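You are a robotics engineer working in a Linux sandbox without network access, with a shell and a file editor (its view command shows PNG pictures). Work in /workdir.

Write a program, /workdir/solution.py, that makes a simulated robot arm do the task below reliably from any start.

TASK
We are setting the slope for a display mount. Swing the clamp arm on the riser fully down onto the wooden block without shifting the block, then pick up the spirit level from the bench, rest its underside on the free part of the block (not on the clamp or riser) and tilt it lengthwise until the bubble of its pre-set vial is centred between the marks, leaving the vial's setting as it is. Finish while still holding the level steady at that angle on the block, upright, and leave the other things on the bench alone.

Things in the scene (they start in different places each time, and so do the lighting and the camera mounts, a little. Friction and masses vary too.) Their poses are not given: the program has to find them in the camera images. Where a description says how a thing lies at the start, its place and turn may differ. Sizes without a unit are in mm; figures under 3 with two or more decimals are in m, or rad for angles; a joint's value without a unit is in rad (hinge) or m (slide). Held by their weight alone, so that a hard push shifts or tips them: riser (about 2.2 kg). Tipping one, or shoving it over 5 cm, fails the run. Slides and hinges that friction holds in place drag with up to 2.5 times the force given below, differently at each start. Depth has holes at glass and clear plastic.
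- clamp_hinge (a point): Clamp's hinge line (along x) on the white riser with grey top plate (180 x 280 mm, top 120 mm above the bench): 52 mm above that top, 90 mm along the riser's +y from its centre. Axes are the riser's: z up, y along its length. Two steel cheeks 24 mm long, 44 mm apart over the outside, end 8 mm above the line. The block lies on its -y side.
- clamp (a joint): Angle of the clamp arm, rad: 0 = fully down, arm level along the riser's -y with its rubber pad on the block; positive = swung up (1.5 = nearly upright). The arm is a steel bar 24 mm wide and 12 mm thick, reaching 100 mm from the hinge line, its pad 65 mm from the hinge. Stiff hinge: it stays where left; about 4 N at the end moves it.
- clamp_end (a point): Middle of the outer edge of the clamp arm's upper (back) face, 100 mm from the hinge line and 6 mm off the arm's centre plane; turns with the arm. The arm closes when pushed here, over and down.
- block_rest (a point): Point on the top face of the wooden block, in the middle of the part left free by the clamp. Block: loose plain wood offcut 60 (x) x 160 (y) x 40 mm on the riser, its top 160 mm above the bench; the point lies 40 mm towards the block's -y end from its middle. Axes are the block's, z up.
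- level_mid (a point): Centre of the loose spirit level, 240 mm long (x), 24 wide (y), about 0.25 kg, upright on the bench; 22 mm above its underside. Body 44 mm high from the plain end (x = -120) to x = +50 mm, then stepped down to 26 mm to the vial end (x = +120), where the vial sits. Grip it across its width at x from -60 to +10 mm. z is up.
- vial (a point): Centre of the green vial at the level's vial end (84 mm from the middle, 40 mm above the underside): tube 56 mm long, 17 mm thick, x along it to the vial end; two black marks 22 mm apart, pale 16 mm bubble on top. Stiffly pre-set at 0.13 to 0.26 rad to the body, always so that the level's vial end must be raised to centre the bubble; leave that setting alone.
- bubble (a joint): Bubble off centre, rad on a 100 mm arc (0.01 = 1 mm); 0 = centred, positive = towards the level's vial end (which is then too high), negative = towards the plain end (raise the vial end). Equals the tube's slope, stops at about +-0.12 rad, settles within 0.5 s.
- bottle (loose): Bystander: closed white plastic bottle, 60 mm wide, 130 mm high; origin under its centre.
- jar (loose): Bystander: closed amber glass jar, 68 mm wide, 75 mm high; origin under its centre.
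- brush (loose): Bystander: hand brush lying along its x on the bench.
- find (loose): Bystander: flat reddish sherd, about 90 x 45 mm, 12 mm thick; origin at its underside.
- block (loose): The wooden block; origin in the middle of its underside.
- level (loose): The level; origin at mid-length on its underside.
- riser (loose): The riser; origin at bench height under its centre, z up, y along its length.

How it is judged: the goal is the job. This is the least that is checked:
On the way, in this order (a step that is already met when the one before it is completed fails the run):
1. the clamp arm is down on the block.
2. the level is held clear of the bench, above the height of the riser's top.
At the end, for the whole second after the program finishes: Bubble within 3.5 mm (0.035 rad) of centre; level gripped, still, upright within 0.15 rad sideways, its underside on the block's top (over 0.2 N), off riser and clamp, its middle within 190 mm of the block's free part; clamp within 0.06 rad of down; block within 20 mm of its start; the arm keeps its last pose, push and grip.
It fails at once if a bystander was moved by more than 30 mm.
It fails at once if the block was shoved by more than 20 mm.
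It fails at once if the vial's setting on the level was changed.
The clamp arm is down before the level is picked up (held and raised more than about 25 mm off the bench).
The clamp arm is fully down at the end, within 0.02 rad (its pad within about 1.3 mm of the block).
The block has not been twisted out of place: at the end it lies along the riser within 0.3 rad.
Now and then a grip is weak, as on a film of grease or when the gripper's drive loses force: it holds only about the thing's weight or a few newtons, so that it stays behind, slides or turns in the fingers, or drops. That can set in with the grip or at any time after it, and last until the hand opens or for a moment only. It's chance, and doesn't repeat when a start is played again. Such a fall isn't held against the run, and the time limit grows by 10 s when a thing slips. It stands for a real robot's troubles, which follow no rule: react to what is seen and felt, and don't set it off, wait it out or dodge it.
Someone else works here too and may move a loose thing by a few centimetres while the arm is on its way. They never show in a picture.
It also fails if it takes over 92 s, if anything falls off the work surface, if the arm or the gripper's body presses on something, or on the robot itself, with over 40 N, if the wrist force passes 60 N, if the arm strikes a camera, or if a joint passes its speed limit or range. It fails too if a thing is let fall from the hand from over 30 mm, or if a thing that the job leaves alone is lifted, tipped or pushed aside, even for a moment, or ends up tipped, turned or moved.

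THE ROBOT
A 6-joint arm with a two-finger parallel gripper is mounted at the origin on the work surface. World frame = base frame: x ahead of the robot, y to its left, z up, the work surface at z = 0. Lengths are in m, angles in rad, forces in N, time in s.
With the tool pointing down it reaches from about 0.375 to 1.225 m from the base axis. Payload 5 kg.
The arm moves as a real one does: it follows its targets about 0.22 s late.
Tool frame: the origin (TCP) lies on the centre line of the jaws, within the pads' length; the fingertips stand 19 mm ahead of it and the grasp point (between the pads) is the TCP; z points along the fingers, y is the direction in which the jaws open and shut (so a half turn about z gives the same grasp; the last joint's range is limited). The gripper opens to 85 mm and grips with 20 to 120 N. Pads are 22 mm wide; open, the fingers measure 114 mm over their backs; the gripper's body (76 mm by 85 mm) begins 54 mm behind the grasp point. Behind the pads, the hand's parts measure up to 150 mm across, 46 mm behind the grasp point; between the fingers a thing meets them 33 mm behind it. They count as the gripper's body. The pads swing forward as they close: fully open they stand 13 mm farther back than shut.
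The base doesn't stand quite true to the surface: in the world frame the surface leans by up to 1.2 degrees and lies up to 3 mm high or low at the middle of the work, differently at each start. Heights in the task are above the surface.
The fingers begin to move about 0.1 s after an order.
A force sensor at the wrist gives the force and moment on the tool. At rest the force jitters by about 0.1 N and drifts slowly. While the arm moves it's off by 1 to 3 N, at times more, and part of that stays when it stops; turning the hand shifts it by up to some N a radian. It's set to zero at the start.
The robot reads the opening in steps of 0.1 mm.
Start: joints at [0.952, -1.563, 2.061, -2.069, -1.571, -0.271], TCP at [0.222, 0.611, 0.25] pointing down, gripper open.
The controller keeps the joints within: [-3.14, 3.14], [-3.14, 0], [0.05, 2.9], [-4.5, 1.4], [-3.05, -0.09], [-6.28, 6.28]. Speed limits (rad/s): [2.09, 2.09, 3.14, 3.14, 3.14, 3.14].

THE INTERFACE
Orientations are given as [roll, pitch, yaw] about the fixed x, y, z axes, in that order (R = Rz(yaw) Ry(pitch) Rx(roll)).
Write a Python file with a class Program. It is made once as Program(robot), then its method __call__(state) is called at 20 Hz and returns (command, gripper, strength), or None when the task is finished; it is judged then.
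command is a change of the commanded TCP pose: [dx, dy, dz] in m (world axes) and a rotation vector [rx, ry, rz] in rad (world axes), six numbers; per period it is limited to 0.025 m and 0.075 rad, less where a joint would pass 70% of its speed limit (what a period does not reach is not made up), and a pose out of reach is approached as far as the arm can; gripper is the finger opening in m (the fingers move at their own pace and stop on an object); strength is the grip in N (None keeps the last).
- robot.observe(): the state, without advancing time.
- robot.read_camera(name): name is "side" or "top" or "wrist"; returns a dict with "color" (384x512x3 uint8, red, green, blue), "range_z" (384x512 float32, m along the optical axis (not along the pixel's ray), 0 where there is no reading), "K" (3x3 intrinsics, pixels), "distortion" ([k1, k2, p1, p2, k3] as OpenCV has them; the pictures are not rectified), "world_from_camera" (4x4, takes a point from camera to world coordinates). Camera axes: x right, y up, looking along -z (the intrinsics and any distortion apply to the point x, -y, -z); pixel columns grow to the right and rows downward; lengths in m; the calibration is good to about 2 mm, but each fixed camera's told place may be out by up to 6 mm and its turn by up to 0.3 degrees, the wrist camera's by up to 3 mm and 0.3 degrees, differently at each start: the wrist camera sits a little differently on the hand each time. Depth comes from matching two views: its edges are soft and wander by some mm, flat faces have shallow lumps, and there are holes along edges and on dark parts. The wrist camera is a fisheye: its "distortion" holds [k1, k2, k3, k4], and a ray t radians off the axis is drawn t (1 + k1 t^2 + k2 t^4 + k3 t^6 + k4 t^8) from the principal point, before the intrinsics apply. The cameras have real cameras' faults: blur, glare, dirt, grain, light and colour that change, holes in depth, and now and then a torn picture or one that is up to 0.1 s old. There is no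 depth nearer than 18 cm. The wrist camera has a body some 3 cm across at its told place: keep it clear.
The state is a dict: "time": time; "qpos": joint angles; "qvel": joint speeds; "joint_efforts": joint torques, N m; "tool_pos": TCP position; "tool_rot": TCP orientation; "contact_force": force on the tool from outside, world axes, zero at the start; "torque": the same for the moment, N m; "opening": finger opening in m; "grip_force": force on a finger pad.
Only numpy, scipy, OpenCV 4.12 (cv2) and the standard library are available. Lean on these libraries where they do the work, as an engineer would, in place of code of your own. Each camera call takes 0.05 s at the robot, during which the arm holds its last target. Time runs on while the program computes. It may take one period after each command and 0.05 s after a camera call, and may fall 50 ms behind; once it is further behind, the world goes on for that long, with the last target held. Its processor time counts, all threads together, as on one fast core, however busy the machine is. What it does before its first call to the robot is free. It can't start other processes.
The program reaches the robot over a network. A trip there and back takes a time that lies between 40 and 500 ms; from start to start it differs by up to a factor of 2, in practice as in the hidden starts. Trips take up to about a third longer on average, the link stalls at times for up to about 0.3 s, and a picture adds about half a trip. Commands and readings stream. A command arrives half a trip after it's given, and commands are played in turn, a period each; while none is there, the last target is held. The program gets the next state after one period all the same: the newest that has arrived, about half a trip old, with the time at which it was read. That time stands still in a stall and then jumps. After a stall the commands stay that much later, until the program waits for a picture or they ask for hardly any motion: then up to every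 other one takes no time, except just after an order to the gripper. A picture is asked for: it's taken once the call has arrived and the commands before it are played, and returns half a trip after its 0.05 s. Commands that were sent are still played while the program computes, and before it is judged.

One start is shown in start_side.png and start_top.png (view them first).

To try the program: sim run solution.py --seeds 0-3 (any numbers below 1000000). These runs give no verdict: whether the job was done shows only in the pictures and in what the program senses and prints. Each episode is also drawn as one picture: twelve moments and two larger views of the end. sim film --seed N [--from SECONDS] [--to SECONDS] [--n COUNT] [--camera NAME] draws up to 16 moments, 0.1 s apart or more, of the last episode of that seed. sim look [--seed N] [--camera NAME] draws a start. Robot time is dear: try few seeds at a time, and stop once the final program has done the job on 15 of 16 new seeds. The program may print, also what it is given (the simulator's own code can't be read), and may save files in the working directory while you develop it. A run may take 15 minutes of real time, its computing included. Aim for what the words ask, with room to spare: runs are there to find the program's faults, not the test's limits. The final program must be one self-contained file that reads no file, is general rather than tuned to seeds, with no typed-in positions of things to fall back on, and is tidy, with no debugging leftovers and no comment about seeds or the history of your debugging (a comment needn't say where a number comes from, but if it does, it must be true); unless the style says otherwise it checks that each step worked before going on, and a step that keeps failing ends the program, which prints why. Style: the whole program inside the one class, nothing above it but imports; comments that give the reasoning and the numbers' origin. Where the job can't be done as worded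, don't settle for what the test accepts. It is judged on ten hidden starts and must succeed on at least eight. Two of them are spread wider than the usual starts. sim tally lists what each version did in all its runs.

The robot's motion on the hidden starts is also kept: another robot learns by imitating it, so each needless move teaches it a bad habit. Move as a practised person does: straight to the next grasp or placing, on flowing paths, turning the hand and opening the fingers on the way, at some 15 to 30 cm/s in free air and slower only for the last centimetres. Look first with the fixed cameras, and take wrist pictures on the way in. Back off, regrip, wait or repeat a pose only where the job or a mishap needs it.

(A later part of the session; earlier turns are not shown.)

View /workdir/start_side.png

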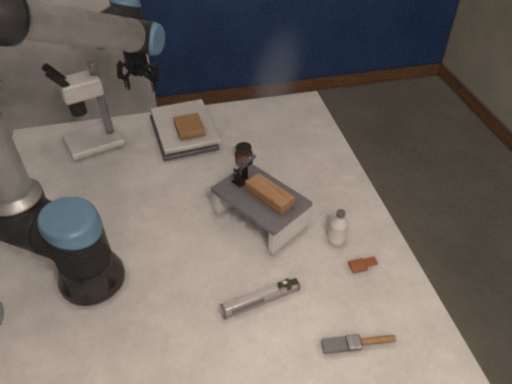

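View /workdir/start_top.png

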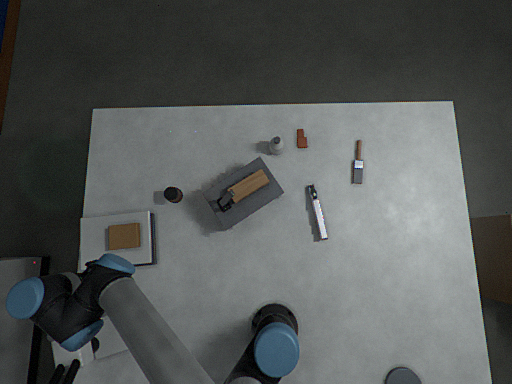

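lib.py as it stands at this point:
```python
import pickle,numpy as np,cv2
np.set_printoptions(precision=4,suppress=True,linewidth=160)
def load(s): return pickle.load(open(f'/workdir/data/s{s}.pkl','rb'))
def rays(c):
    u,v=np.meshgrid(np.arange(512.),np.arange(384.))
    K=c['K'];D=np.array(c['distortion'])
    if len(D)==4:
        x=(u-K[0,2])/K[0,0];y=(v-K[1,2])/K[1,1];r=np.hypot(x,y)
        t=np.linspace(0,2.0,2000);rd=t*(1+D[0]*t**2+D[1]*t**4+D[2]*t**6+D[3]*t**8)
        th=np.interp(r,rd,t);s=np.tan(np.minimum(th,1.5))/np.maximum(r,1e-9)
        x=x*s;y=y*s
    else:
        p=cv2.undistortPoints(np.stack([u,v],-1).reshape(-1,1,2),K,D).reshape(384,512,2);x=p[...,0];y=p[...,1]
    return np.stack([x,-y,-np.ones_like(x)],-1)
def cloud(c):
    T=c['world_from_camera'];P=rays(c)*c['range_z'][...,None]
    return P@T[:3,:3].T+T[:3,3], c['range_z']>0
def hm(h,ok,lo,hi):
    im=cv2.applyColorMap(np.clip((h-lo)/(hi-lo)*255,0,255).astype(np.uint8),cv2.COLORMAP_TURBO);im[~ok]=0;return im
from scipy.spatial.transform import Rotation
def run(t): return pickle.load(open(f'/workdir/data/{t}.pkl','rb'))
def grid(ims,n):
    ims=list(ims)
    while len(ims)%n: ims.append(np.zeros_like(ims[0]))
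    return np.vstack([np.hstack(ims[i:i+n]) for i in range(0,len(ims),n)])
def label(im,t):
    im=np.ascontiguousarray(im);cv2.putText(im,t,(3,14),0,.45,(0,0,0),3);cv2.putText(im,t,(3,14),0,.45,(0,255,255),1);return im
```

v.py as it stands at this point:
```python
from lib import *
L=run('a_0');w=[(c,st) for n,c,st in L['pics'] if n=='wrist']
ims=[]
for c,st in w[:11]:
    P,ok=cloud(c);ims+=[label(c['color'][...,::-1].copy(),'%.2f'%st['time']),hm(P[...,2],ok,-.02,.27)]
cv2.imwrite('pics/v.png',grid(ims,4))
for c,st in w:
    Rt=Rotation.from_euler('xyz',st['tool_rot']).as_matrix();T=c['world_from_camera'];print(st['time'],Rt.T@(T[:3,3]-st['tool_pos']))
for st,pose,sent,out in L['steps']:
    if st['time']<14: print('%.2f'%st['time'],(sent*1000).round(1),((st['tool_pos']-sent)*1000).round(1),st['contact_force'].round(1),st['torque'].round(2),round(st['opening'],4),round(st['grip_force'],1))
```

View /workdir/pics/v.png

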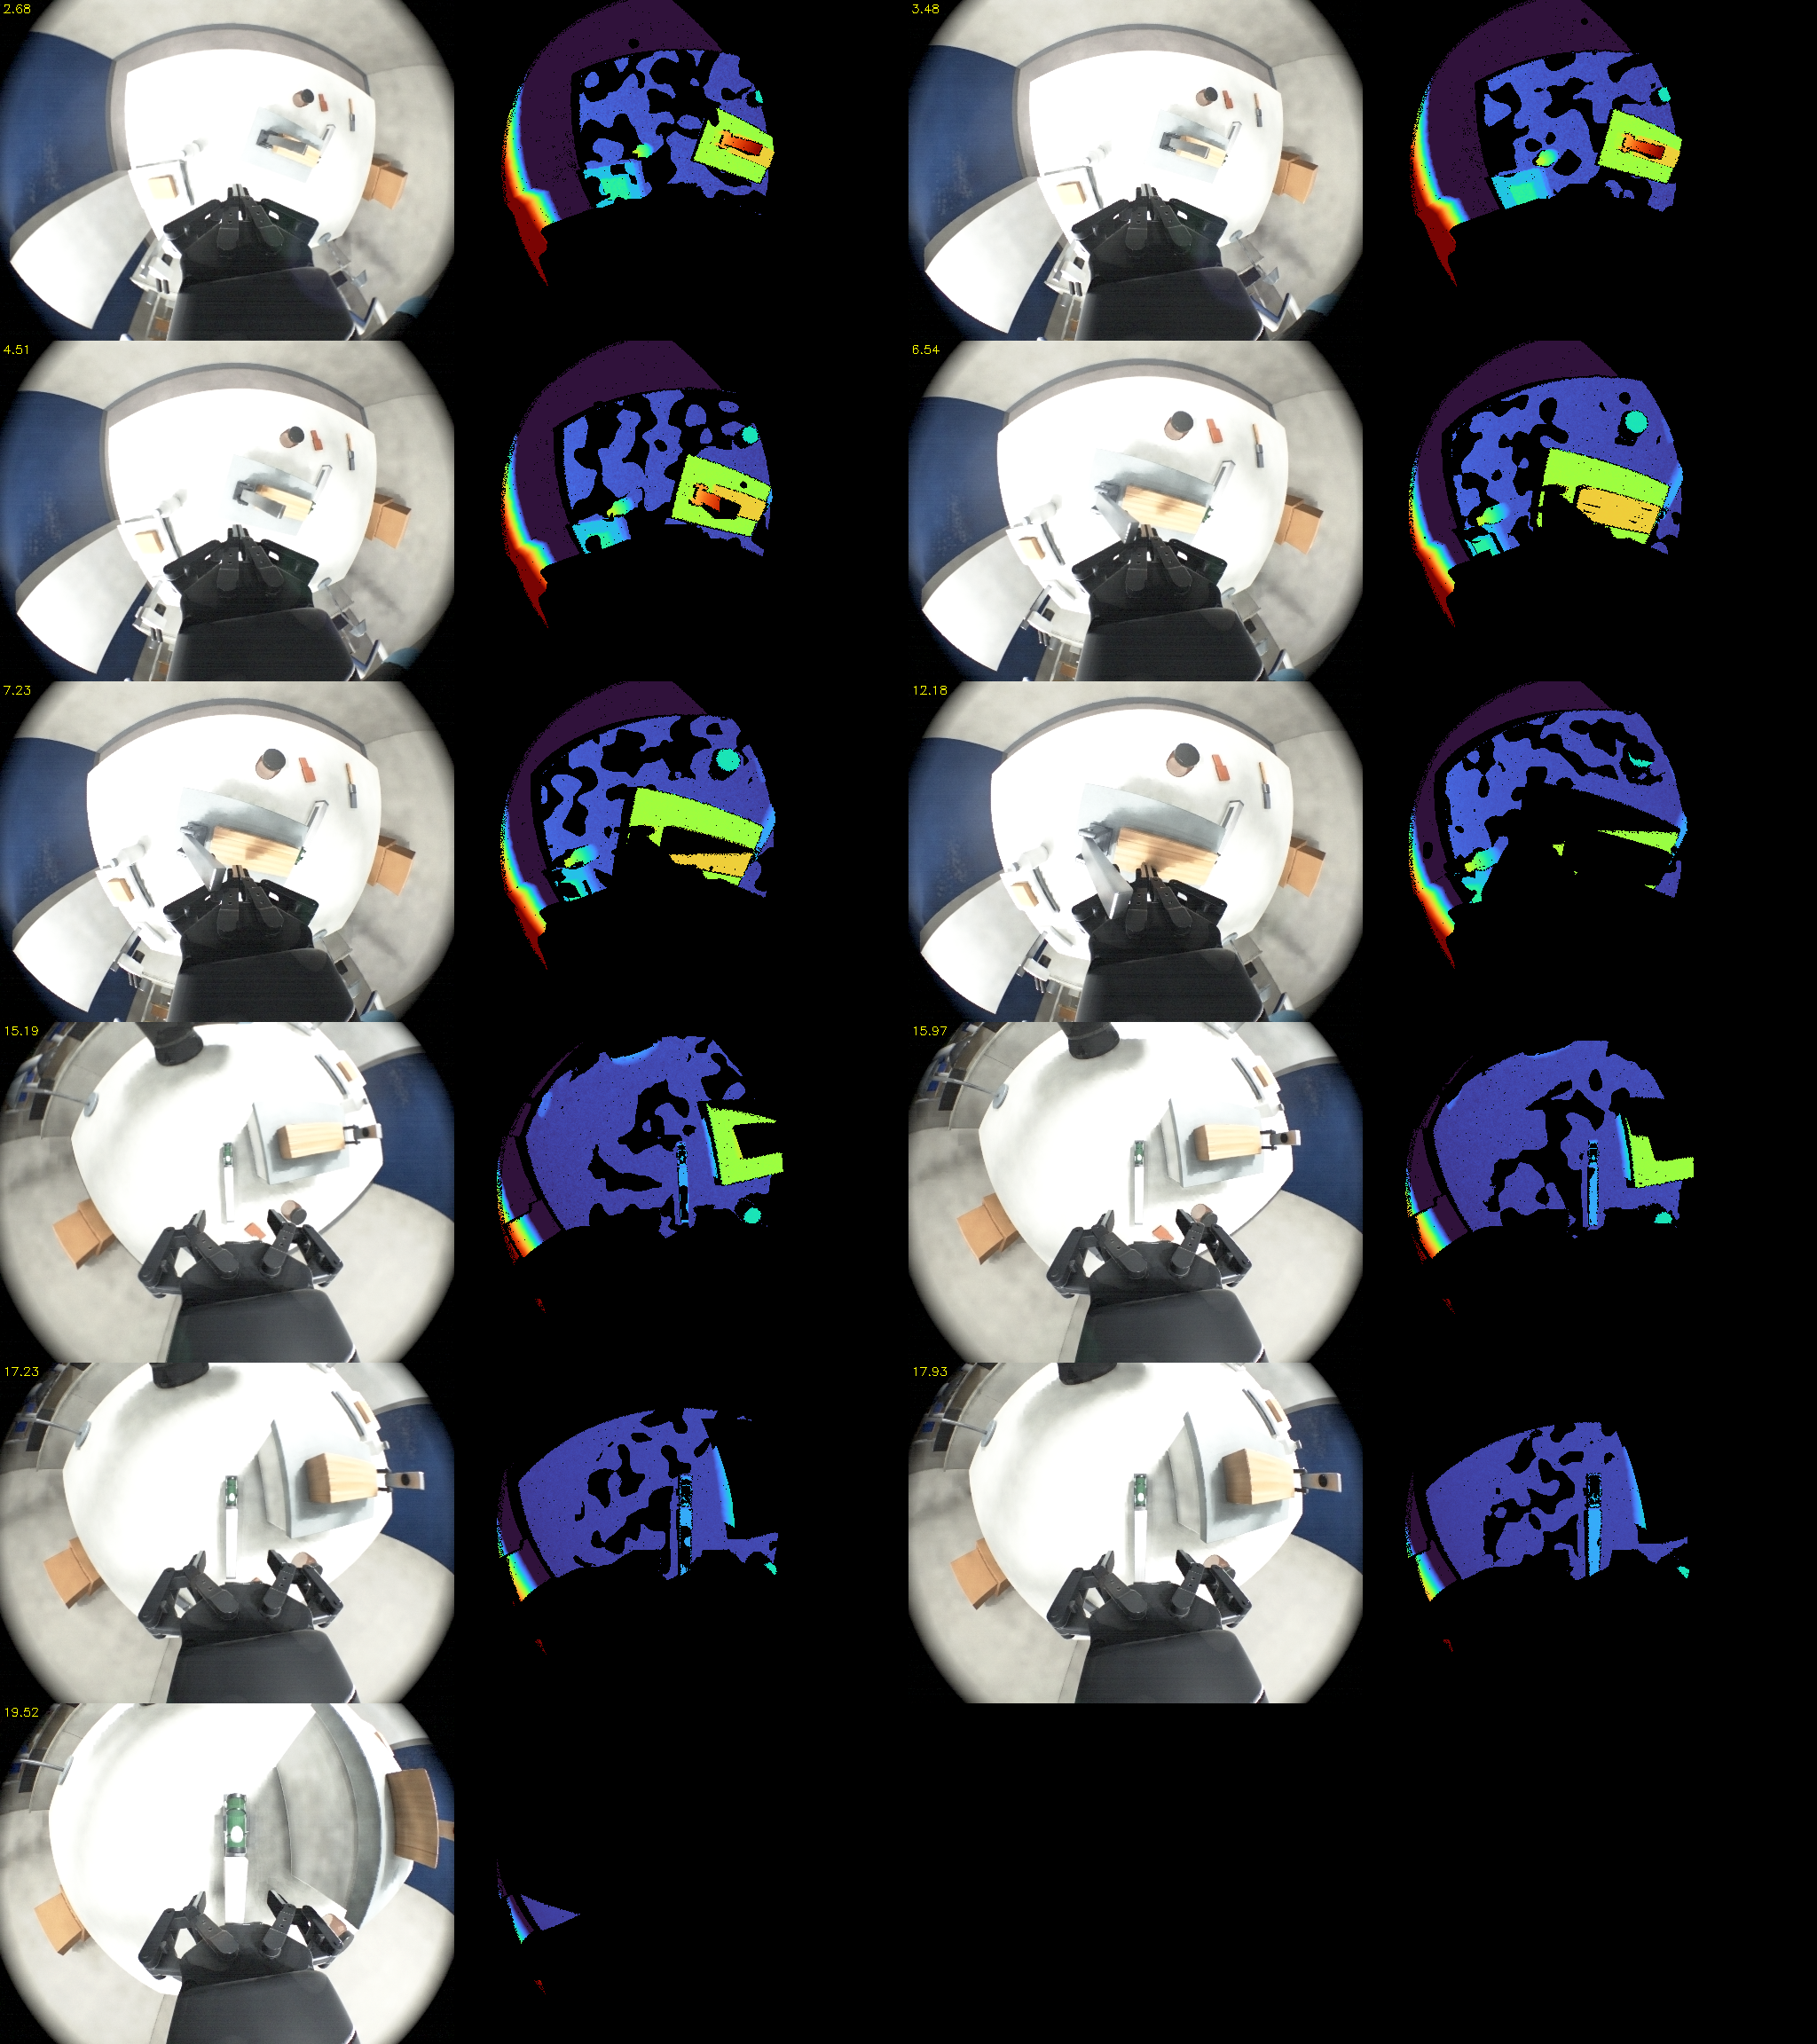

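```bash
cd /workdir; cat > v.py <<'E'
from lib import *
L=run('a_0');w=[(c,st) for n,c,st in L['pics'] if n=='wrist']
ims=[]
for c,st in w[10:]:
    ims.append(label(cv2.resize(c['color'][85:225,240:295,::-1],None,fx=5,fy=5,interpolation=cv2.INTER_CUBIC),'%.2f %.3f'%(st['time'],st['tool_rot'][1])))
cv2.imwrite('pics/v.png',grid(ims,7))
for i,(st,pose,sent,out) in enumerate(L['steps']):
    Rt=Rotation.from_euler('xyz',st['tool_rot']).as_matrix()
    if st['time']>19 and i%2==0: print('%.2f'%st['time'],(sent[2]*1000).round(1),pose[4].round(3),((st['tool_pos']-sent)*1000).round(1),st['contact_force'].round(1),(Rt.T@st['contact_force']).round(1),(Rt.T@st['torque']).round(3),round(st['opening'],4),round(st['grip_force'],1))
E
python3 v.py
```

View /workdir/pics/v.png

```text
19.02 24.5 0.0 [ 0.1 -0.2 14. ] [-8.  -4.6 -0.6] [ 4.6 -8.   0.6] [0.258 0.123 0.017] 0.085 0.0
19.12 24.5 0.0 [-0.  -0.1  6.3] [-8.1 -4.9  0.1] [ 4.6 -8.3 -0.1] [0.249 0.128 0.031] 0.085 0.0
19.23 24.5 0.0 [-0.1  0.   2.4] [-7.9 -3.9  0.4] [ 4.9 -7.3 -0.5] [0.254 0.126 0.027] 0.085 0.0
19.32 24.5 0.0 [-0.   0.   0.9] [-7.5 -4.1 -0.2] [ 4.4 -7.3  0.2] [0.27  0.132 0.024] 0.085 0.0
19.62 24.5 0.0 [0.  0.  0.1] [-7.4 -4.   0.2] [ 4.4 -7.2 -0.2] [0.272 0.118 0.017] 0.085 0.0
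19.72 24.5 0.0 [ 0. -0.  0.] [-7.6 -4.1  0.3] [ 4.5 -7.3 -0.3] [0.263 0.132 0.018] 0.0844 0.0
19.82 24.5 0.0 [0. 0. 0.] [-7.6 -4.1  0.3] [ 4.5 -7.4 -0.3] [0.273 0.143 0.035] 0.0717 0.0
19.92 24.5 0.0 [-0.  0.  0.] [-7.4 -4.1  0.1] [ 4.4 -7.3 -0.2] [0.255 0.13  0.032] 0.0573 0.0
20.02 24.5 0.0 [-0.  0. -0.] [-7.5 -4.   0.1] [ 4.5 -7.2 -0.1] [0.259 0.13  0.032] 0.0421 0.0
20.12 24.5 0.0 [ 0.  -0.   0.1] [-7.8 -4.4  0.8] [ 4.6 -7.8 -0.8] [0.385 0.141 0.024] 0.0264 0.2
20.22 24.5 0.0 [ 0.2 -0.1  0.2] [-7.5 -4.1  3.2] [ 4.4 -7.3 -3.2] [0.224 0.154 0.016] 0.0232 80.2
20.32 24.5 0.0 [ 0.2 -0.1  0.2] [-7.3 -4.2  3.7] [ 4.2 -7.3 -3.7] [0.246 0.155 0.026] 0.0232 80.2
20.42 24.5 0.0 [ 0.2 -0.1  0.2] [-7.4 -4.2  3.6] [ 4.3 -7.3 -3.6] [0.234 0.139 0.004] 0.0232 80.2
20.52 24.5 0.0 [ 0.2 -0.1  0.2] [-7.4 -4.2  3.6] [ 4.4 -7.3 -3.6] [0.222 0.153 0.002] 0.0232 80.2
20.62 24.5 0.0 [ 0.2 -0.1  0.2] [-7.2 -4.1  3.2] [ 4.2 -7.2 -3.3] [ 0.229  0.114 -0.028] 0.0232 80.2
20.72 25.3 0.0 [ 0.1 -0.  -0.6] [-7.2 -4.3  0.9] [ 4.  -7.3 -1. ] [ 0.257  0.009 -0.006] 0.0238 20.7
21.01 31.0 0.0 [ 0.1  0.1 -6.4] [-7.3 -4.3  1. ] [ 4.2 -7.3 -1. ] [0.256 0.026 0.015] 0.0238 20.1
21.11 41.5 0.0 [  0.    0.2 -16.9] [-6.9 -4.3 -1. ] [ 3.8 -7.2  0.9] [0.239 0.036 0.019] 0.0238 19.9
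21.21 52.0 0.0 [ -0.2   0.4 -26.3] [-7.3 -4.4 -2.4] [ 4.1 -7.5  2.4] [0.249 0.127 0.019] 0.0232 78.6
21.31 57.8 0.0 [ -0.3   0.5 -28. ] [-8.  -3.9 -3.6] [ 4.9 -7.5  3.5] [0.273 0.13  0.02 ] 0.0232 78.6
21.41 58.5 0.0 [ -0.3   0.4 -21.2] [-7.6 -2.6 -2.2] [ 5.2 -6.1  2.2] [0.255 0.116 0.012] 0.0232 78.6
21.51 58.5 0.0 [ -0.1   0.2 -12.4] [-8.  -3.7 -2.7] [ 5.1 -7.3  2.7] [0.256 0.113 0.031] 0.0232 78.6
21.61 58.5 0.0 [ 0.   0.1 -5.6] [-7.5 -3.5 -2. ] [ 4.7 -6.8  1.9] [0.262 0.11  0.004] 0.0232 78.6
21.71 58.5 0.0 [ 0.   0.1 -2.3] [-7.7 -4.2 -2.3] [ 4.5 -7.5  2.3] [0.278 0.119 0.017] 0.0232 78.6
21.81 58.5 0.0 [-0.1  0.1 -0.9] [-7.4 -3.9 -2.3] [ 4.4 -7.1  2.3] [0.256 0.109 0.013] 0.0232 78.6
21.91 58.5 0.0 [-0.1  0.1 -0.4] [-7.4 -4.1 -2. ] [ 4.3 -7.2  2. ] [0.272 0.11  0.04 ] 0.0232 78.6
22.01 60.4 0.0 [-0.1  0.1 -2.2] [-7.4 -3.9 -2.2] [ 4.5 -7.1  2.2] [0.253 0.12  0.029] 0.0232 78.6
22.30 66.5 0.0 [-0.1  0.2 -8.1] [-7.5 -3.9 -2.3] [ 4.5 -7.1  2.3] [0.27  0.113 0.013] 0.0232 78.6
22.40 80.4 0.0 [ -0.    0.1 -21.9] [-7.6 -3.9 -2.6] [ 4.6 -7.2  2.6] [0.267 0.108 0.025] 0.0232 78.6
22.50 101.3 0.001 [  0.5  -0.4 -41.4] [-7.7 -4.  -2.7] [ 4.6 -7.4  2.7] [0.263 0.093 0.028] 0.0232 78.6
22.60 128.3 0.002 [  2.   -2.1 -63.4] [-8.8 -3.8 -2.6] [ 5.7 -7.7  2.6] [0.267 0.108 0.02 ] 0.0232 78.6
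22.70 155.9 0.004 [  4.7  -5.3 -80.4] [-7.7 -3.6 -2.5] [ 4.9 -7.   2.5] [0.27  0.102 0.026] 0.0232 78.6
22.80 183.0 0.007 [  8.8 -10.1 -90.4] [-7.9 -4.2 -4.2] [ 4.7 -7.7  4.2] [0.279 0.092 0.02 ] 0.0232 78.6
22.90 209.0 0.011 [ 14.5 -16.9 -93.6] [-7.7 -3.  -2.6] [ 5.1 -6.4  2.6] [0.283 0.058 0.026] 0.0232 78.6
23.00 232.7 0.017 [ 21.9 -25.9 -91.6] [-9.5 -4.2 -2.9] [ 6.2 -8.4  2.9] [0.298 0.057 0.023] 0.0232 78.6
23.10 251.9 0.026 [ 31.2 -37.3 -84.2] [-8.7 -3.  -1.8] [ 6.2 -6.9  1.8] [0.299 0.036 0.016] 0.0232 78.6
23.20 264.1 0.036 [ 41.5 -50.1 -70.3] [-9.1 -4.3 -1.9] [ 6.  -8.1  1.9] [0.302 0.014 0.032] 0.0232 78.6
23.30 268.7 0.048 [ 50.7 -61.6 -50.5] [-7.4 -5.3 -0.2] [ 4.3 -8.   0.2] [ 0.324 -0.027  0.014] 0.0232 78.6
23.40 268.3 0.059 [ 57.1 -69.6 -29.2] [-7.4 -5.3 -0.5] [ 4.4 -7.9  0.5] [ 0.326 -0.026  0.034] 0.0232 78.6
23.50 265.6 0.071 [ 60.6 -73.9 -11.3] [-8.1 -2.9 -2.2] [ 6.2 -5.8  2.4] [ 0.325 -0.011  0.031] 0.0232 78.6
23.60 259.5 0.082 [ 61.6 -75.2   3.5] [-6.  -5.3 -0.4] [ 3.8 -7.   0.5] [0.321 0.021 0.046] 0.0232 78.6
23.70 247.6 0.092 [ 59.8 -73.   18.6] [-10.6  -5.4  -1.1] [ 8.5 -8.3  1.5] [0.288 0.014 0.038] 0.0232 78.6
23.80 232.1 0.098 [ 51.1 -62.3  33.5] [-5.9 -4.5 -1.7] [ 4.5 -5.8  2. ] [0.289 0.022 0.046] 0.0232 78.6
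23.90 218.9 0.1 [ 36.9 -44.6  42.2] [-7.1 -5.5 -1.1] [ 5.7 -6.9  1.5] [0.242 0.046 0.038] 0.0232 78.6
24.00 212.1 0.1 [ 22.  -26.3  39.8] [-9.4 -5.9 -0.7] [ 8.2 -7.4  1.3] [0.159 0.124 0.047] 0.0232 78.6
24.10 211.1 0.1 [ 11.  -12.9  28.1] [-8.9 -4.4 -1.7] [ 8.1 -5.5  2.5] [0.138 0.117 0.048] 0.0232 78.6
24.20 211.1 0.1 [ 4.6 -5.5 15.6] [-8.5 -5.9 -2. ] [ 7.5 -6.9  2.7] [0.193 0.053 0.04 ] 0.0232 78.6
24.30 211.1 0.1 [ 1.7 -2.1  6.9] [-7.6 -6.5 -2.5] [ 6.6 -7.3  3.1] [ 0.244 -0.017  0.059] 0.0232 78.6
24.40 211.1 0.1 [ 0.5 -0.7  2.6] [-8.2 -6.6 -2.1] [ 7.2 -7.5  2.8] [ 0.275 -0.025  0.049] 0.0232 78.6
24.50 211.1 0.1 [ 0.1 -0.2  0.9] [-8.1 -7.2 -1.8] [ 7.1 -8.1  2.4] [ 0.277 -0.045  0.064] 0.0232 78.6
24.60 211.1 0.1 [-0.1 -0.   0.2] [-7.9 -6.7 -1.3] [ 7.  -7.5  2. ] [ 0.286 -0.054  0.029] 0.0232 78.6
24.70 210.7 0.1 [-0.1  0.   0.4] [-8.2 -6.7 -1.7] [ 7.2 -7.5  2.4] [ 0.287 -0.043  0.045] 0.0232 78.6
24.99 209.9 0.1 [-0.1  0.1  1.1] [-8.2 -6.8 -1.5] [ 7.3 -7.7  2.2] [ 0.283 -0.047  0.06 ] 0.0232 78.6
25.09 209.1 0.1 [-0.1  0.   1.8] [-8.  -6.6 -1.7] [ 7.1 -7.4  2.3] [ 0.289 -0.048  0.05 ] 0.0232 78.6
25.19 208.3 0.1 [-0.1  0.   2.3] [-8.  -6.8 -1.5] [ 7.1 -7.7  2.1] [ 0.29  -0.047  0.051] 0.0232 78.6
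25.29 207.5 0.1 [-0.1  0.   2.5] [-7.9 -6.8 -1.3] [ 7.  -7.7  1.9] [ 0.294 -0.043  0.047] 0.0232 78.6
25.39 206.7 0.1 [-0.1  0.   2.6] [-8.2 -6.8 -1.6] [ 7.2 -7.6  2.2] [ 0.279 -0.04   0.054] 0.0232 78.6
25.49 205.9 0.1 [-0.1  0.   2.7] [-7.5 -6.4 -1.5] [ 6.6 -7.2  2.1] [ 0.306 -0.038  0.039] 0.0232 78.6
25.59 205.1 0.1 [-0.1  0.   2.7] [-7.6 -7.  -1.4] [ 6.7 -7.7  2. ] [ 0.279 -0.054  0.051] 0.0232 78.6
25.69 204.3 0.1 [-0.1  0.   2.7] [-8.4 -6.8 -1.2] [ 7.5 -7.6  1.9] [ 0.287 -0.048  0.037] 0.0232 78.6
25.79 203.5 0.1 [-0.1  0.   2.7] [-8.1 -6.8 -1.5] [ 7.1 -7.6  2.2] [ 0.275 -0.061  0.034] 0.0232 78.6
25.89 202.7 0.1 [-0.1  0.   2.7] [-8.  -6.6 -1.4] [ 7.  -7.4  2.1] [ 0.292 -0.041  0.052] 0.0232 78.6
25.99 201.9 0.1 [-0.1  0.   2.7] [-8.2 -6.9 -1.4] [ 7.3 -7.8  2.1] [ 0.284 -0.042  0.051] 0.0232 78.6
26.09 201.1 0.1 [-0.1  0.   2.7] [-8.  -7.1 -1.3] [ 7.  -7.9  1.9] [ 0.289 -0.054  0.05 ] 0.0232 78.6
26.19 200.3 0.1 [-0.1  0.   2.7] [-8.4 -6.9 -1.8] [ 7.4 -7.8  2.5] [ 0.295 -0.035  0.057] 0.0232 78.6
26.29 199.5 0.1 [-0.1  0.   2.7] [-8.  -6.7 -1.8] [ 7.  -7.5  2.4] [ 0.286 -0.044  0.06 ] 0.0232 78.6
26.39 198.7 0.1 [-0.1  0.   2.7] [-7.7 -7.2 -1.3] [ 6.7 -8.   1.9] [ 0.307 -0.048  0.044] 0.0232 78.6
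26.49 197.9 0.1 [-0.1  0.   2.7] [-7.8 -6.7 -1.2] [ 6.9 -7.5  1.8] [ 0.292 -0.058  0.036] 0.0232 78.6
26.59 197.1 0.1 [-0.1  0.   2.7] [-8.3 -7.  -1.2] [ 7.4 -7.9  1.9] [ 0.299 -0.039  0.034] 0.0232 78.6
26.69 196.3 0.1 [-0.1  0.   2.7] [-8.1 -6.6 -1.5] [ 7.1 -7.4  2.2] [ 0.27  -0.06   0.048] 0.0232 78.6
26.79 195.5 0.1 [-0.1  0.   2.7] [-8.7 -6.8 -1.1] [ 7.7 -7.7  1.8] [ 0.281 -0.035  0.053] 0.0232 78.6
26.89 195.1 0.1 [ 0.  -0.   2.5] [-9.  -6.5  2.7] [ 8.5 -7.4 -1.9] [ 0.279 -0.087  0.047] 0.0232 78.8
26.92 195.1 0.1 [ 0.1 -0.   2.4] [-9.2 -6.6  3.5] [ 8.8 -7.5 -2.7] [ 0.27  -0.103  0.046] 0.0232 78.9
26.92 195.1 0.1 [ 0.1 -0.   2.4] [-9.2 -6.6  3.5] [ 8.8 -7.5 -2.7] [ 0.27  -0.103  0.046] 0.0232 78.9
27.19 195.1 0.1 [ 0.6 -0.2  1.1] [-11.2  -6.6  11.7] [ 11.6  -7.6 -10.7] [ 0.263 -0.223  0.039] 0.0232 79.9
27.29 195.1 0.1 [ 0.7 -0.2  1. ] [-11.3  -6.5  12.2] [ 11.7  -7.5 -11.2] [ 0.246 -0.152  0.045] 0.0232 80.0
27.39 195.1 0.1 [ 0.7 -0.2  0.9] [-11.5  -6.4  12.3] [ 12.   -7.5 -11.3] [ 0.261 -0.163  0.037] 0.0232 80.1
27.49 195.1 0.1 [ 0.8 -0.2  0.9] [-11.6  -6.3  13. ] [ 12.1  -7.4 -11.9] [ 0.259 -0.089  0.02 ] 0.0232 80.1
27.59 195.1 0.1 [ 0.8 -0.2  0.9] [-11.4  -6.4  12.8] [ 11.9  -7.4 -11.7] [ 0.247 -0.165  0.044] 0.0232 80.1
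27.69 195.1 0.1 [ 0.8 -0.2  0.9] [-11.3  -6.5  12.6] [ 11.8  -7.5 -11.6] [ 0.261 -0.16   0.033] 0.0232 80.1
27.79 195.1 0.1 [ 0.8 -0.2  0.9] [-11.4  -6.4  12.6] [ 11.9  -7.5 -11.6] [ 0.249 -0.152  0.034] 0.0232 80.1
27.89 195.1 0.1 [ 0.8 -0.2  0.9] [-11.5  -6.6  12.8] [ 12.   -7.7 -11.8] [ 0.261 -0.144  0.036] 0.0232 80.1
27.99 195.1 0.1 [ 0.7 -0.2  0.9] [-11.5  -6.5  12.7] [ 12.   -7.5 -11.6] [ 0.255 -0.142  0.04 ] 0.0232 80.1
28.09 195.1 0.1 [ 0.7 -0.2  0.9] [-11.5  -6.4  12.6] [ 12.   -7.5 -11.5] [ 0.25  -0.146  0.042] 0.0232 80.1
28.19 195.1 0.1 [ 0.7 -0.2  0.9] [-11.7  -6.6  13. ] [ 12.2  -7.6 -11.9] [ 0.24  -0.158  0.042] 0.0232 80.1
28.29 195.1 0.1 [ 0.8 -0.2  0.9] [-11.5  -6.3  13. ] [ 12.   -7.4 -11.9] [ 0.26  -0.15   0.043] 0.0232 80.1
28.39 195.4 0.103 [ 0.7 -0.2  0.6] [-11.7  -6.4  12.7] [ 12.2  -7.5 -11.6] [ 0.27  -0.136  0.041] 0.0232 80.1
28.68 197.1 0.117 [ 0.1 -0.1 -1.2] [-11.5  -6.5  12.9] [ 12.   -7.5 -11.8] [ 0.268 -0.146  0.051] 0.0232 80.1
28.77 197.4 0.12 [-0.  -0.1 -1.4] [-11.5  -6.4  12.6] [ 12.   -7.4 -11.5] [ 0.273 -0.204  0.041] 0.0232 80.1
28.88 197.4 0.12 [ 0.1 -0.1 -1.1] [-11.8  -7.   12.2] [ 12.2  -8.1 -11.1] [ 0.275 -0.274  0.048] 0.0232 80.1
28.98 197.4 0.12 [ 0.4 -0.1 -0.2] [-10.9  -5.9  12.4] [ 11.5  -6.9 -11.3] [ 0.242 -0.096  0.02 ] 0.0232 80.1
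29.07 197.4 0.12 [ 0.6 -0.2  0.4] [-11.1  -6.7  12.2] [ 11.7  -7.7 -10.9] [ 0.26  -0.088  0.037] 0.0232 80.1
29.18 197.4 0.12 [ 0.7 -0.2  0.7] [-11.3  -6.8  12.4] [ 11.9  -7.9 -11.1] [ 0.264 -0.084  0.039] 0.0232 80.2
29.27 197.4 0.12 [ 0.7 -0.2  0.8] [-11.   -6.8  12.2] [ 11.7  -7.8 -11. ] [ 0.269 -0.235  0.033] 0.0232 80.2
29.38 197.9 0.124 [ 0.6 -0.2  0.4] [-10.9  -6.8  12. ] [ 11.5  -7.7 -10.8] [ 0.289 -0.306  0.047] 0.0232 80.2
29.66 200.4 0.146 [-0.4 -0.  -2.2] [-10.6  -6.9  11.9] [ 11.2  -7.8 -10.7] [ 0.289 -0.319  0.048] 0.0232 80.2
29.76 200.9 0.15 [-0.5 -0.  -2.6] [-10.5  -6.5  12.1] [ 11.1  -7.4 -10.9] [ 0.291 -0.397  0.039] 0.0232 80.2
29.86 200.9 0.15 [-0.4 -0.  -2.1] [-9.8 -6.4 11.4] [ 10.4  -7.3 -10.3] [ 0.317 -0.547  0.049] 0.0232 80.2
29.96 200.9 0.15 [ 0.1 -0.1 -0.7] [-10.9  -6.   11.6] [ 11.8  -7.  -10.2] [ 0.255 -0.057  0.029] 0.0232 80.2
30.06 200.9 0.15 [ 0.5 -0.1  0.2] [-10.9  -6.6  11.8] [ 11.8  -7.6 -10.3] [ 0.269 -0.133  0.016] 0.0232 80.1
30.15 200.9 0.15 [ 0.6 -0.2  0.5] [-11.4  -6.8  12.2] [ 12.4  -7.9 -10.5] [ 0.276 -0.087  0.062] 0.0232 80.1
30.15 200.9 0.15 [ 0.6 -0.2  0.5] [-11.4  -6.8  12.2] [ 12.4  -7.9 -10.5] [ 0.276 -0.087  0.062] 0.0232 80.1
30.36 201.3 0.154 [ 0.5 -0.2  0.4] [-10.5  -6.9  11.6] [ 11.3  -7.9 -10.1] [ 0.284 -0.326  0.053] 0.0232 80.1
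30.68 203.9 0.176 [-0.5 -0.  -2.2] [-10.3  -6.8  11.8] [ 11.2  -7.7 -10.3] [ 0.299 -0.328  0.047] 0.0232 80.1
30.78 204.3 0.18 [-0.6  0.  -2.6] [-10.1  -6.5  11.7] [ 11.   -7.4 -10.2] [ 0.306 -0.405  0.048] 0.0232 80.1
30.88 204.3 0.18 [-0.5 -0.  -2.1] [-9.8 -6.9 11.3] [10.7 -7.8 -9.9] [ 0.342 -0.543  0.073] 0.0232 80.1
30.98 204.3 0.18 [ 0.  -0.1 -0.8] [-11.   -6.7  11.8] [ 12.1  -7.7 -10. ] [ 0.277 -0.081  0.06 ] 0.0232 80.1
31.08 204.3 0.18 [ 0.4 -0.1  0.1] [-10.9  -6.8  11.4] [12.  -7.8 -9.6] [ 0.28  -0.051  0.03 ] 0.0232 80.1
31.18 204.3 0.18 [ 0.6 -0.2  0.5] [-11.4  -6.7  12. ] [ 12.6  -7.7 -10. ] [0.296 0.013 0.037] 0.0232 80.1
31.28 204.3 0.18 [ 0.6 -0.2  0.6] [-11.2  -6.4  11.8] [12.4 -7.5 -9.8] [ 0.299 -0.023  0.053] 0.0232 80.1
31.38 204.7 0.184 [ 0.5 -0.2  0.3] [-10.4  -6.7  11.6] [11.6 -7.6 -9.8] [ 0.31  -0.234  0.059] 0.0232 80.1
31.68 207.2 0.206 [-0.6  0.  -2.2] [-10.5  -6.8  11.5] [11.6 -7.7 -9.6] [ 0.312 -0.256  0.06 ] 0.0232 80.1
31.77 207.7 0.21 [-0.8  0.  -2.6] [-10.1  -6.9  11.5] [11.3 -7.8 -9.7] [ 0.314 -0.322  0.072] 0.0232 80.1
31.88 207.7 0.21 [-0.6  0.  -2.1] [-10.1  -6.7  11.3] [11.3 -7.6 -9.4] [ 0.35  -0.424  0.072] 0.0232 80.1
31.98 207.7 0.21 [-0.  -0.1 -0.8] [-11.5  -6.7  11.4] [12.7 -7.8 -9.2] [ 0.306 -0.004  0.054] 0.0232 80.1
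32.08 207.7 0.21 [ 0.4 -0.1  0.1] [-11.   -6.4  11.6] [12.4 -7.4 -9.3] [0.311 0.02  0.066] 0.0232 80.0
32.17 207.7 0.21 [ 0.5 -0.1  0.4] [-11.1  -6.7  11.9] [12.6 -7.7 -9.5] [0.32  0.004 0.079] 0.0232 80.0
32.27 207.7 0.21 [ 0.6 -0.2  0.6] [-11.   -6.8  11.3] [12.3 -7.8 -9. ] [ 0.313 -0.052  0.053] 0.0232 80.0
32.38 208.1 0.214 [ 0.4 -0.1  0.2] [-10.3  -6.9  11.2] [11.7 -7.8 -9.1] [ 0.335 -0.246  0.066] 0.0232 80.0
32.67 210.6 0.236 [-0.7  0.  -2.2] [-10.   -6.8  11.1] [11.3 -7.7 -9. ] [ 0.333 -0.26   0.074] 0.0232 80.0
32.77 211.0 0.24 [-0.9  0.1 -2.6] [-9.7 -6.9 10.9] [11.  -7.7 -8.9] [ 0.348 -0.349  0.069] 0.0232 80.0
32.87 211.0 0.24 [-0.7  0.  -2.1] [-9.3 -7.4 10.5] [10.6 -8.2 -8.5] [ 0.379 -0.437  0.085] 0.0232 80.0
32.97 211.0 0.24 [-0.1 -0.  -0.8] [-10.6  -7.1  10.9] [12.  -8.1 -8.5] [ 0.3   -0.02   0.062] 0.0232 80.0
33.07 211.0 0.24 [ 0.3 -0.1  0.1] [-10.9  -6.7  11.4] [12.5 -7.7 -8.8] [0.292 0.064 0.052] 0.0232 80.0
33.17 211.0 0.24 [ 0.4 -0.1  0.4] [-10.7  -6.6  11.7] [12.5 -7.6 -9.1] [0.294 0.089 0.071] 0.0232 80.0
33.27 211.0 0.24 [ 0.5 -0.1  0.5] [-10.6  -6.9  11.6] [12.3 -7.8 -9. ] [0.317 0.038 0.053] 0.0232 80.0
33.37 211.4 0.244 [ 0.3 -0.1  0.2] [-10.3  -7.1  11.4] [12.  -8.  -8.8] [ 0.338 -0.146  0.07 ] 0.0232 80.0
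33.65 213.9 0.266 [-0.9  0.1 -2.2] [-10.2  -6.7  11.3] [11.8 -7.6 -8.8] [ 0.341 -0.172  0.069] 0.0232 80.0
33.75 214.3 0.27 [-1.1  0.1 -2.6] [-9.9 -7.1 11. ] [11.4 -8.  -8.5] [ 0.349 -0.227  0.063] 0.0232 80.0
33.85 214.3 0.27 [-0.9  0.1 -2.1] [-9.2 -7.7 11.1] [10.8 -8.5 -8.8] [ 0.377 -0.332  0.097] 0.0232 80.0
33.95 214.3 0.27 [-0.2 -0.  -0.9] [-10.6  -7.   11.6] [12.4 -8.  -8.8] [0.334 0.04  0.066] 0.0232 79.9
34.05 214.3 0.27 [ 0.2 -0.1  0. ] [-10.5  -6.9  11.1] [12.3 -7.9 -8.3] [0.305 0.008 0.06 ] 0.0232 79.9
34.15 214.3 0.27 [ 0.4 -0.1  0.4] [-10.3  -6.9  11.3] [12.3 -7.8 -8.5] [0.334 0.048 0.089] 0.0232 79.9
34.25 214.3 0.27 [ 0.5 -0.1  0.5] [-10.7  -7.1  11.2] [12.6 -8.  -8.3] [ 0.336 -0.008  0.064] 0.0232 79.9
34.35 214.7 0.274 [ 0.3 -0.1  0.2] [-9.7 -7.  10.8] [11.5 -7.8 -8.1] [ 0.346 -0.21   0.072] 0.0232 79.9
34.63 217.1 0.296 [-1.   0.1 -2.2] [-9.9 -7.  10.8] [11.7 -7.9 -8. ] [ 0.352 -0.223  0.071] 0.0232 79.9
34.73 217.5 0.3 [-1.2  0.1 -2.6] [-9.7 -7.2 10.6] [11.4 -8.1 -7.9] [ 0.365 -0.287  0.091] 0.0232 79.9
34.83 217.5 0.3 [-1.   0.1 -2.1] [-9.4 -6.5 10.9] [11.3 -7.4 -8.2] [ 0.384 -0.33   0.089] 0.0232 79.9
34.93 217.5 0.3 [-0.3 -0.  -0.9] [-10.3  -6.5  10.2] [12.1 -7.4 -7.1] [ 0.323 -0.045  0.072] 0.0232 79.9
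35.03 217.5 0.3 [ 0.2 -0.1 -0. ] [-10.5  -6.8  10.5] [12.4 -7.7 -7.3] [0.326 0.096 0.084] 0.0232 79.8
35.13 217.5 0.3 [ 0.4 -0.1  0.3] [-10.4  -7.   11.1] [12.5 -8.  -7.9] [0.337 0.109 0.067] 0.0232 79.8
35.23 217.5 0.3 [ 0.4 -0.1  0.5] [-10.4  -6.7  11.2] [12.6 -7.7 -7.9] [0.339 0.025 0.086] 0.0232 79.8
35.33 217.9 0.304 [ 0.2 -0.1  0.1] [-10.2  -7.   10.7] [12.2 -7.9 -7.5] [ 0.354 -0.121  0.089] 0.0232 79.8
35.62 220.3 0.326 [-1.2  0.1 -2.2] [-10.   -7.   10.5] [12.  -7.9 -7.4] [ 0.356 -0.175  0.081] 0.0232 79.8
35.72 220.7 0.33 [-1.4  0.1 -2.6] [-9.9 -7.1 10.3] [11.8 -8.  -7.2] [ 0.371 -0.215  0.076] 0.0232 79.8
35.82 220.7 0.33 [-1.1  0.1 -2.1] [-9.7 -6.9 10. ] [11.6 -7.8 -6.9] [ 0.379 -0.252  0.101] 0.0232 79.8
35.92 220.7 0.33 [-0.4  0.  -0.9] [-10.6  -6.8  10.9] [12.8 -7.8 -7.3] [0.34  0.032 0.071] 0.0232 79.8
36.02 220.7 0.33 [ 0.1 -0.1 -0.1] [-10.4  -7.2  10.8] [12.6 -8.1 -7.3] [0.331 0.029 0.054] 0.0232 79.8
36.12 220.7 0.33 [ 0.3 -0.1  0.3] [-10.5  -7.   11.1] [12.8 -7.9 -7.5] [0.334 0.043 0.07 ] 0.0232 79.8
36.22 220.7 0.33 [ 0.4 -0.1  0.4] [-10.3  -7.   10.9] [12.6 -8.  -7.3] [ 0.349 -0.028  0.073] 0.0232 79.8
```

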